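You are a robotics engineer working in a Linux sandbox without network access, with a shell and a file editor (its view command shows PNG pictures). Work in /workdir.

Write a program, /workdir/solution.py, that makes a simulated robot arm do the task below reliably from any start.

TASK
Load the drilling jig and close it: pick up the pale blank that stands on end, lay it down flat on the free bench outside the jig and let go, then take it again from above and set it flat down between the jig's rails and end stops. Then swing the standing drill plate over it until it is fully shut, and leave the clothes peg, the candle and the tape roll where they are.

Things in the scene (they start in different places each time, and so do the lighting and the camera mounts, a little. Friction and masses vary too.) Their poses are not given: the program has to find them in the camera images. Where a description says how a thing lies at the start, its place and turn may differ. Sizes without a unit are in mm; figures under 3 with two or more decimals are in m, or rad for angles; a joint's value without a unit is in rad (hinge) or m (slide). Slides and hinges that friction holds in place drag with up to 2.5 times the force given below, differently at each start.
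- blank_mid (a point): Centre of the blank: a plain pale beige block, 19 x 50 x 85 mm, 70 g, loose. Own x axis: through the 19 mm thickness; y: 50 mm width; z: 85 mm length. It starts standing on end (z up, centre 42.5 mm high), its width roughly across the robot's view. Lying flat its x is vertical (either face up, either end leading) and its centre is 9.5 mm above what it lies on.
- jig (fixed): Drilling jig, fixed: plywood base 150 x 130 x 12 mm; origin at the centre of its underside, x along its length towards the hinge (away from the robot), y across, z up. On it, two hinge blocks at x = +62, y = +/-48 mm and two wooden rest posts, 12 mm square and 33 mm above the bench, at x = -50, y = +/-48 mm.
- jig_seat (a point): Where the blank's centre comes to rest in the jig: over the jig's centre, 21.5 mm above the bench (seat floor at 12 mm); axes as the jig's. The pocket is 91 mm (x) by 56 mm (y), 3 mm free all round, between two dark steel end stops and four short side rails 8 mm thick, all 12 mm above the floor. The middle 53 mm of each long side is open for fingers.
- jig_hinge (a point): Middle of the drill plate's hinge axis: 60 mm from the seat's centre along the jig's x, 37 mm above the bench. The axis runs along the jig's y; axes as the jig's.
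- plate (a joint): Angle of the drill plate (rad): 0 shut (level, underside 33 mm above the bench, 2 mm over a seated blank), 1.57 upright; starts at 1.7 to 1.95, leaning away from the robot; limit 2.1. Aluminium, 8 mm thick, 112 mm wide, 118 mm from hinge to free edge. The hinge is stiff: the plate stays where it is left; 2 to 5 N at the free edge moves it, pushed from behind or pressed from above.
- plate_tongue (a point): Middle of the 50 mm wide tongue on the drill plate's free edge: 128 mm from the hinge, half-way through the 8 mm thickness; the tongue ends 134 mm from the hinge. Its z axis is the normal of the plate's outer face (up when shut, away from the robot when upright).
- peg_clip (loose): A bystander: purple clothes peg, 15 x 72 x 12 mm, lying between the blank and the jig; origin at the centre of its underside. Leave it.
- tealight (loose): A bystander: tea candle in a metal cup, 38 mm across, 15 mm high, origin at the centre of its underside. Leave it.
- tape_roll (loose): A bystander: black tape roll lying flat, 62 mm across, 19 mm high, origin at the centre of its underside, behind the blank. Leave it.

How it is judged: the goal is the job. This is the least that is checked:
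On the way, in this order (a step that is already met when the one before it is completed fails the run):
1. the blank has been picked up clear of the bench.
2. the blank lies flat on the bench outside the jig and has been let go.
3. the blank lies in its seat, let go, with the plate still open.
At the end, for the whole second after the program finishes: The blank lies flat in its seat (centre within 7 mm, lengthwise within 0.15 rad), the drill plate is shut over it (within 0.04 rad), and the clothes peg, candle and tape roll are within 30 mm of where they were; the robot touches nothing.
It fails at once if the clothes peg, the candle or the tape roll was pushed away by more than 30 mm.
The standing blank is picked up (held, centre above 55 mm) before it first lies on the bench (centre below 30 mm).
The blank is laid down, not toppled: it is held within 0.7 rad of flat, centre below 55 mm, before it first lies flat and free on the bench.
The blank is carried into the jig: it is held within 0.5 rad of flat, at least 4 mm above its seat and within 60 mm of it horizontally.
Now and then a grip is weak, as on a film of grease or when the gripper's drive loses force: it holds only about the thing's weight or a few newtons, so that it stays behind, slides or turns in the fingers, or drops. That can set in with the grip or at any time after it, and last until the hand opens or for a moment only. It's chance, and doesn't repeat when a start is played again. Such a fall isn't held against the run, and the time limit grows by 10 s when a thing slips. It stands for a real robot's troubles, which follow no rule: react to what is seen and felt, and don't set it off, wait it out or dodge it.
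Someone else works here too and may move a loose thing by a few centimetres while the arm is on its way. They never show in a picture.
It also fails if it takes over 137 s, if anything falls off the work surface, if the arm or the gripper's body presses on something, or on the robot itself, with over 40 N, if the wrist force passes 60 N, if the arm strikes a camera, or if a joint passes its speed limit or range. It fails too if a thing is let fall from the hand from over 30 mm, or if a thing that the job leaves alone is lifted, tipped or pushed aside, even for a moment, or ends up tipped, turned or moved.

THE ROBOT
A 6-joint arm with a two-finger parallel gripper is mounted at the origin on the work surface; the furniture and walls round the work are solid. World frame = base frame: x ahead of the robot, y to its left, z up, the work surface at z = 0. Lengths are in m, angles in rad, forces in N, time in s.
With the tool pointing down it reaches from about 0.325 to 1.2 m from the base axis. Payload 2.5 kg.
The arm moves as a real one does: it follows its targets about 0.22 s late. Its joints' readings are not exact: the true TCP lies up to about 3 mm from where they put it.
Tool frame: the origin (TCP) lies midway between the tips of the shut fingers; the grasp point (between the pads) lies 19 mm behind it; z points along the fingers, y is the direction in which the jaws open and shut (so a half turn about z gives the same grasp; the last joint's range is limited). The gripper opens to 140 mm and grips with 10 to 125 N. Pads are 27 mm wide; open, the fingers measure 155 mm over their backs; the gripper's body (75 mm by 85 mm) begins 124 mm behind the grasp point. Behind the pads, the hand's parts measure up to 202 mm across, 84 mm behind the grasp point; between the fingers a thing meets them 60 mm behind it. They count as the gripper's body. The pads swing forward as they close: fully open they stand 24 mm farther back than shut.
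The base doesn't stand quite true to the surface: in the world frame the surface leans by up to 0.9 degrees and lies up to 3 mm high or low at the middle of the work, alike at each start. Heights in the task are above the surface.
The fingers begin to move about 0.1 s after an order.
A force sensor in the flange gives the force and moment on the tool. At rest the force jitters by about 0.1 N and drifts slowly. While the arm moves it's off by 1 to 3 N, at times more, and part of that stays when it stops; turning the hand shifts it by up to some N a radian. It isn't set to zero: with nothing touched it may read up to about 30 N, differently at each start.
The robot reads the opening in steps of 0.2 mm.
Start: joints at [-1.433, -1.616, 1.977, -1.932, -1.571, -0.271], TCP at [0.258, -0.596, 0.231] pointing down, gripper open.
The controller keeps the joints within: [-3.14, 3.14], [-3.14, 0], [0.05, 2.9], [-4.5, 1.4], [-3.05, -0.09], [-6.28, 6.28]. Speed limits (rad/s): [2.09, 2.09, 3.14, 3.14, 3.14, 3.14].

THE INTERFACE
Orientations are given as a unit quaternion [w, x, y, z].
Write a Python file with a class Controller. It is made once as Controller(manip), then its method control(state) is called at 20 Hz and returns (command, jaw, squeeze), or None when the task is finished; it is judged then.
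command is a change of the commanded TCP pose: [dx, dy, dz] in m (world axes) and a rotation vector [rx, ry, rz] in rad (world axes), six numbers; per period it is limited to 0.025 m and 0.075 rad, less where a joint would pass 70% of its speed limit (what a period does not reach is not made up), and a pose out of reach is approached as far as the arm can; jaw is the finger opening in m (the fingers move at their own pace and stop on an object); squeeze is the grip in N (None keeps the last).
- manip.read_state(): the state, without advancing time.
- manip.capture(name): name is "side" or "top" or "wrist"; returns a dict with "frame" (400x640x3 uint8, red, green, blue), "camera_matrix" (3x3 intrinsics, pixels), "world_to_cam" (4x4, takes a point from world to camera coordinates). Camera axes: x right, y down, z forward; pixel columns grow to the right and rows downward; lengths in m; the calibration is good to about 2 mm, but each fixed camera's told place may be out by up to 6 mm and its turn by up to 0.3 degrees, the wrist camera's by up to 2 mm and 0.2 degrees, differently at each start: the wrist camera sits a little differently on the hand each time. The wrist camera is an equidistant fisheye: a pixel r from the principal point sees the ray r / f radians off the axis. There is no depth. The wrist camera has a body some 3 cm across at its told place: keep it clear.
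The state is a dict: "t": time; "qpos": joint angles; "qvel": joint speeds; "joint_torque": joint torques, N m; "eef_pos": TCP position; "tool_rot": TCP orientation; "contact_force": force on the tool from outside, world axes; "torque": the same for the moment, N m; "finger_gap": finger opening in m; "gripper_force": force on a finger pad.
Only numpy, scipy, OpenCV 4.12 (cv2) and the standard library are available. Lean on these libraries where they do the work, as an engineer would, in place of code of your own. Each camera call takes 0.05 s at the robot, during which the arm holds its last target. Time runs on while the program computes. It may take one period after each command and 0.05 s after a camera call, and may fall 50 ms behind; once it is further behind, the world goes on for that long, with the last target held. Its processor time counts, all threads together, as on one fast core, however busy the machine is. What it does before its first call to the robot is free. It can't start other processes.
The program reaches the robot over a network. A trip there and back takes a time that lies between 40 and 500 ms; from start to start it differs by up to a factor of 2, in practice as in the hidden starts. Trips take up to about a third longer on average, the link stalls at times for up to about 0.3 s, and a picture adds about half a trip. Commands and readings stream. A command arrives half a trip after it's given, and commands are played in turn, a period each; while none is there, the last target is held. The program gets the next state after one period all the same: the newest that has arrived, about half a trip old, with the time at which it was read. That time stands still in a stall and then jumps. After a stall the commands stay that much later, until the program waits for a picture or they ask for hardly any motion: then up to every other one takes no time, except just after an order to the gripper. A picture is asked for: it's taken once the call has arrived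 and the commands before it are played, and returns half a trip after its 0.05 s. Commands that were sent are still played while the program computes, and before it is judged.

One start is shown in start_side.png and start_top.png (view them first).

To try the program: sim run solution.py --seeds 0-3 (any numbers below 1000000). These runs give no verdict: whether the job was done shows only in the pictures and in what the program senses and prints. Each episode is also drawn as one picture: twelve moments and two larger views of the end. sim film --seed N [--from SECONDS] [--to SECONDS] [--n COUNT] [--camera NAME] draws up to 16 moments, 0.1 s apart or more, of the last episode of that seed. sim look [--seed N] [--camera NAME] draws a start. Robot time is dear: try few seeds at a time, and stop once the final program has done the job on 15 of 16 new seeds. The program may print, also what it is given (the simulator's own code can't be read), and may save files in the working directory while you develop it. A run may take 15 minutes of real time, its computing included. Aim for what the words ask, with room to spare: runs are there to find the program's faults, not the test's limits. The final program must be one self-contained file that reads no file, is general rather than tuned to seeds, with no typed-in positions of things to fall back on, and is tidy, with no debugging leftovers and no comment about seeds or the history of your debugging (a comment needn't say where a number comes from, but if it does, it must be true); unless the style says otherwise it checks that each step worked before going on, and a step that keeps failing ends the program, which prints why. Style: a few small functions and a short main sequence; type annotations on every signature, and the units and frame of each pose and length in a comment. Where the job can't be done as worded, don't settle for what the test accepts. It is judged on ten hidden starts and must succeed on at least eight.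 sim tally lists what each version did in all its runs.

View /workdir/start_side.png

View /workdir/start_top.png

```bash
cd /workdir; ls -la; sim --help; sim run --help; sim look --help; sim film --help; nproc; python3 -V
```

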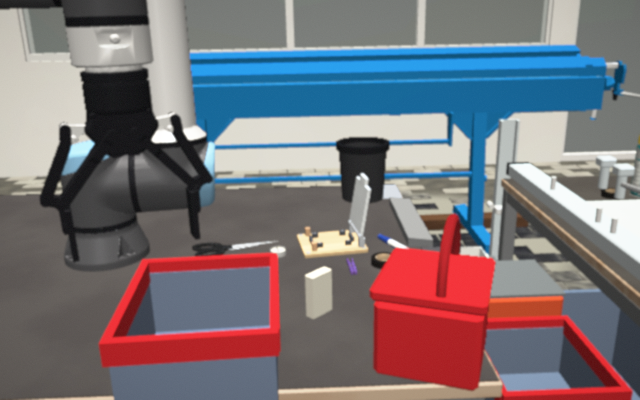

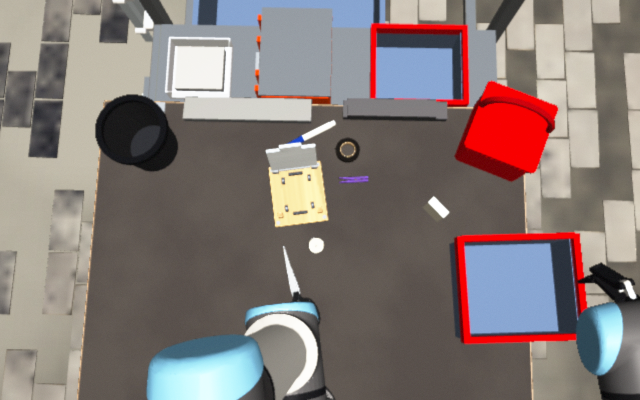

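```text
total 656
drwxr-xr-x  3 agent agent   4096 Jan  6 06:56 .
drwxr-xr-x 23 root  root    4096 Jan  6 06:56 ..
drwxr-xr-x  2 agent agent   4096 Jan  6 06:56 pics
-rw-r--r--  1 agent agent 320427 Jan  1  1970 start_side.png
-rw-r--r--  1 agent agent 333506 Jan  1  1970 start_top.png
usage: sim [-h] {run,look,film,tally} ...

positional arguments:
  {run,look,film,tally}

options:
  -h, --help            show this help message and exit
usage: sim run [-h] [--seeds SEEDS] [--film] program

positional arguments:
  program

options:
  -h, --help     show this help message and exit
  --seeds SEEDS
  --film
usage: sim look [-h] [--seed SEED] [--camera CAMERA]

options:
  -h, --help       show this help message and exit
  --seed SEED
  --camera CAMERA
usage: sim film [-h] [--seed SEED] [--from START] [--to STOP] [--n N]
                [--camera CAMERA]

options:
  -h, --help       show this help message and exit
  --seed SEED
  --from START
  --to STOP
  --n N
  --camera CAMERA
4
Python 3.13.15
```

```bash
cd /workdir; for s in 0 1 2 3 4 5 6 7; do sim look --seed $s --camera top; done; sim look --seed 0 --camera wrist; sim look --seed 1;  ls pics; sim tally; python3 -c "import numpy,scipy,cv2;print(numpy.__version__,scipy.__version__)"; pip list 2>/dev/null
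```

```text
picture: /workdir/pics/look_1.png
picture: /workdir/pics/look_2.png
picture: /workdir/pics/look_3.png
picture: /workdir/pics/look_4.png
picture: /workdir/pics/look_5.png
picture: /workdir/pics/look_6.png
picture: /workdir/pics/look_7.png
picture: /workdir/pics/look_8.png
picture: /workdir/pics/look_9.png
picture: /workdir/pics/look_10.png
look_1.png
look_10.png
look_2.png
look_3.png
look_4.png
look_5.png
look_6.png
look_7.png
look_8.png
look_9.png
no runs yet
2.3.5 1.16.1
```

```bash
cd /workdir; python3 -c "
import cv2,numpy as np
I=[cv2.imread(f'pics/look_{i}.png') for i in range(1,11)]
print([i.shape for i in I])
cv2.imwrite('m.png',np.vstack([np.hstack(I[i:i+2]) for i in (0,2,4,6)]))"
```

View /workdir/m.png

View /workdir/pics/look_9.png

View /workdir/pics/look_10.png

```text
[(400, 640, 3), (400, 640, 3), (400, 640, 3), (400, 640, 3), (400, 640, 3), (400, 640, 3), (400, 640, 3), (400, 640, 3), (400, 640, 3), (400, 640, 3)]
```

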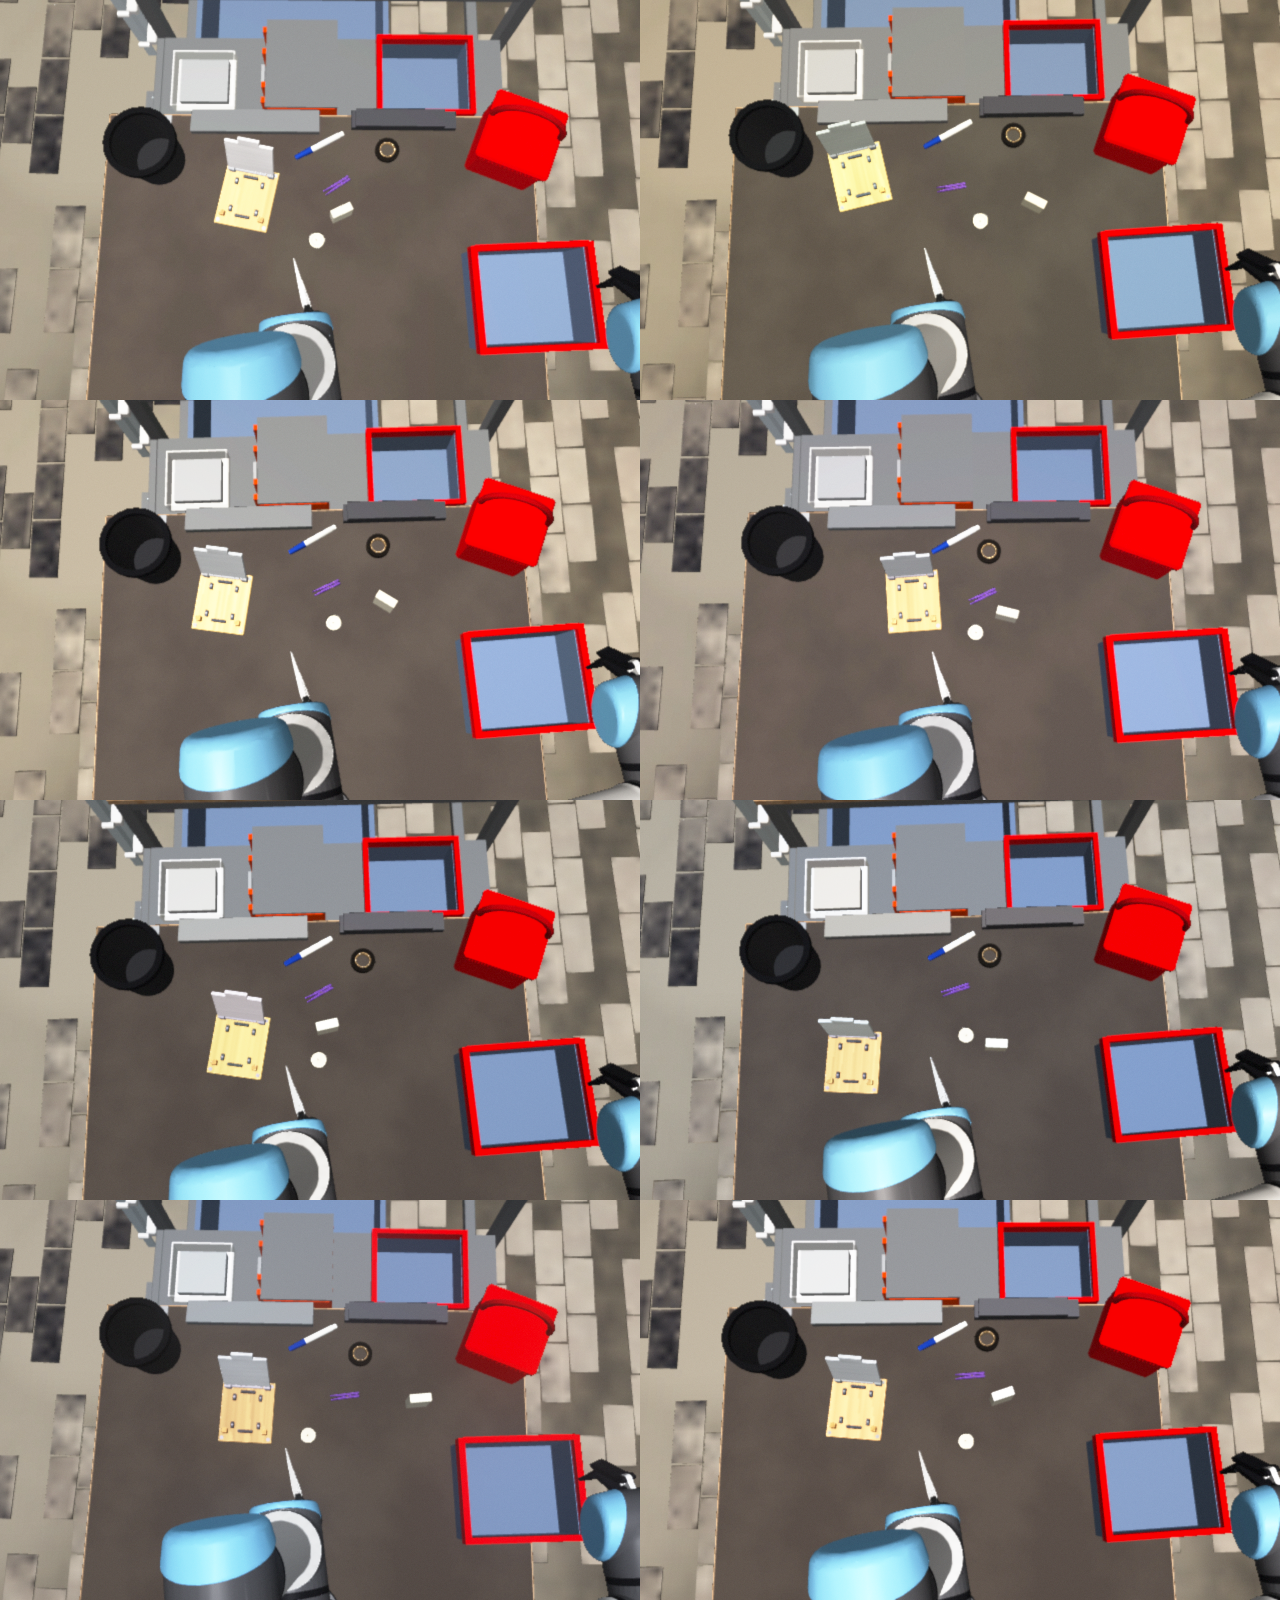

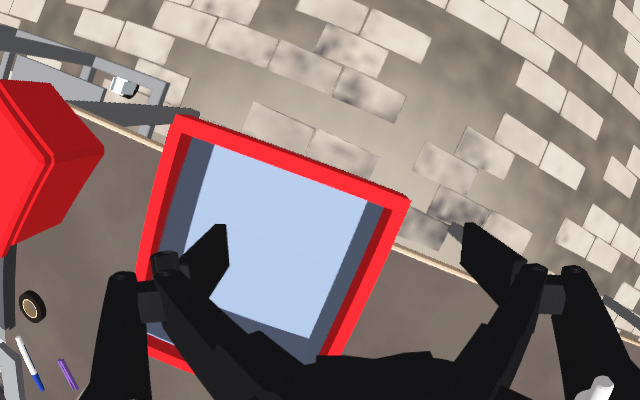

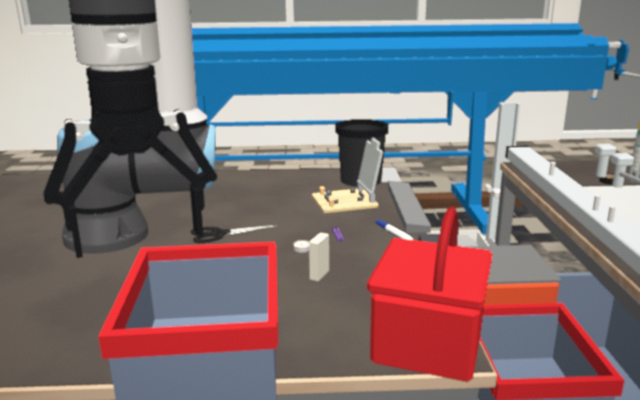

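```bash
cd /workdir; mkdir -p d; cat > probe.py <<'E'
import numpy as np, pickle, time
class Controller:
    def __init__(s,m):
        s.m=m
    def control(s,st):
        np.set_printoptions(precision=4,suppress=True)
        print(st)
        D={'st':st}
        for n in ('side','top','wrist'):
            D[n]=s.m.capture(n); print(n,D[n].keys(),D[n]['camera_matrix'],np.linalg.inv(D[n]['world_to_cam']), s.m.read_state()['t'])
        pickle.dump(D,open('d/p%d.pkl'%(abs(hash(D['top']['frame'].tobytes()))%100000),'wb'))
        return None
E
sim run probe.py --seeds 0; ls d
```

```text
seed 0: ran (2.53 s)
  peaks (forces smoothed over 0.04 s; joint_speed as a share of its limit): {'wrist_N': 0.03, 'joint_speed': 0.0}
  printed:
    {'t': 0.0, 'qpos': array([-1.433 , -1.6163,  1.9774, -1.9319, -1.5708, -0.271 ]), 'qvel': array([ 0.0017, -0.0007, -0.0026, -0.0018, -0.0023, -0.0002]), 'joint_torque': array([ -0.3281, -40.5111, -44.6386,  -4.3063,  -0.0449,   0.0209]), 'eef_pos': array([ 0.2584, -0.5964,  0.2312]), 'tool_rot': array([-0.    ,  0.8359, -0.5488, -0.    ]), 'contact_force': array([  7.3926,  14.086 , -23.5862]), 'torque': array([ 0.4517, -0.028 ,  0.126 ]), 'gripper_force': 0.0, 'finger_gap': 0.140063}
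    side dict_keys(['frame', 'camera_matrix', 'world_to_cam']) [[585.4533   0.     325.3172]
     [  0.     585.4533 201.2673]
     [  0.       0.       1.    ]] [[ 0.9984 -0.0248  0.0506  0.4521]
     [-0.0559 -0.3266  0.9435 -1.2886]
     [-0.0068 -0.9448 -0.3275  0.5497]
     [ 0.      0.      0.      1.    ]] 0.2667
    top dict_keys(['frame', 'camera_matrix', 'world_to_cam']) [[581.3576   0.     326.7247]
     [  0.     581.3576 193.8002]
     [  0.       0.       1.    ]] [[ 0.0025 -0.9781  0.2083  0.2628]
     [-1.     -0.0037 -0.0054 -0.0228]
     [ 0.0061 -0.2083 -0.978   1.4041]
     [ 0.      0.      0.      1.    ]] 0.7
    wrist dict_keys(['frame', 'camera_matrix', 'world_to_cam']) [[364.4728   0.     324.5795]
     [  0.     364.4728 199.8627]
     [  0.       0.       1.    ]] [[-0.9178 -0.3887 -0.0812  0.2963]
     [-0.397   0.899   0.1849 -0.6539]
     [ 0.0011  0.2019 -0.9794  0.4545]
     [ 0.      0.      0.      1.    ]] 1.1167
1 run
p44101.pkl
```

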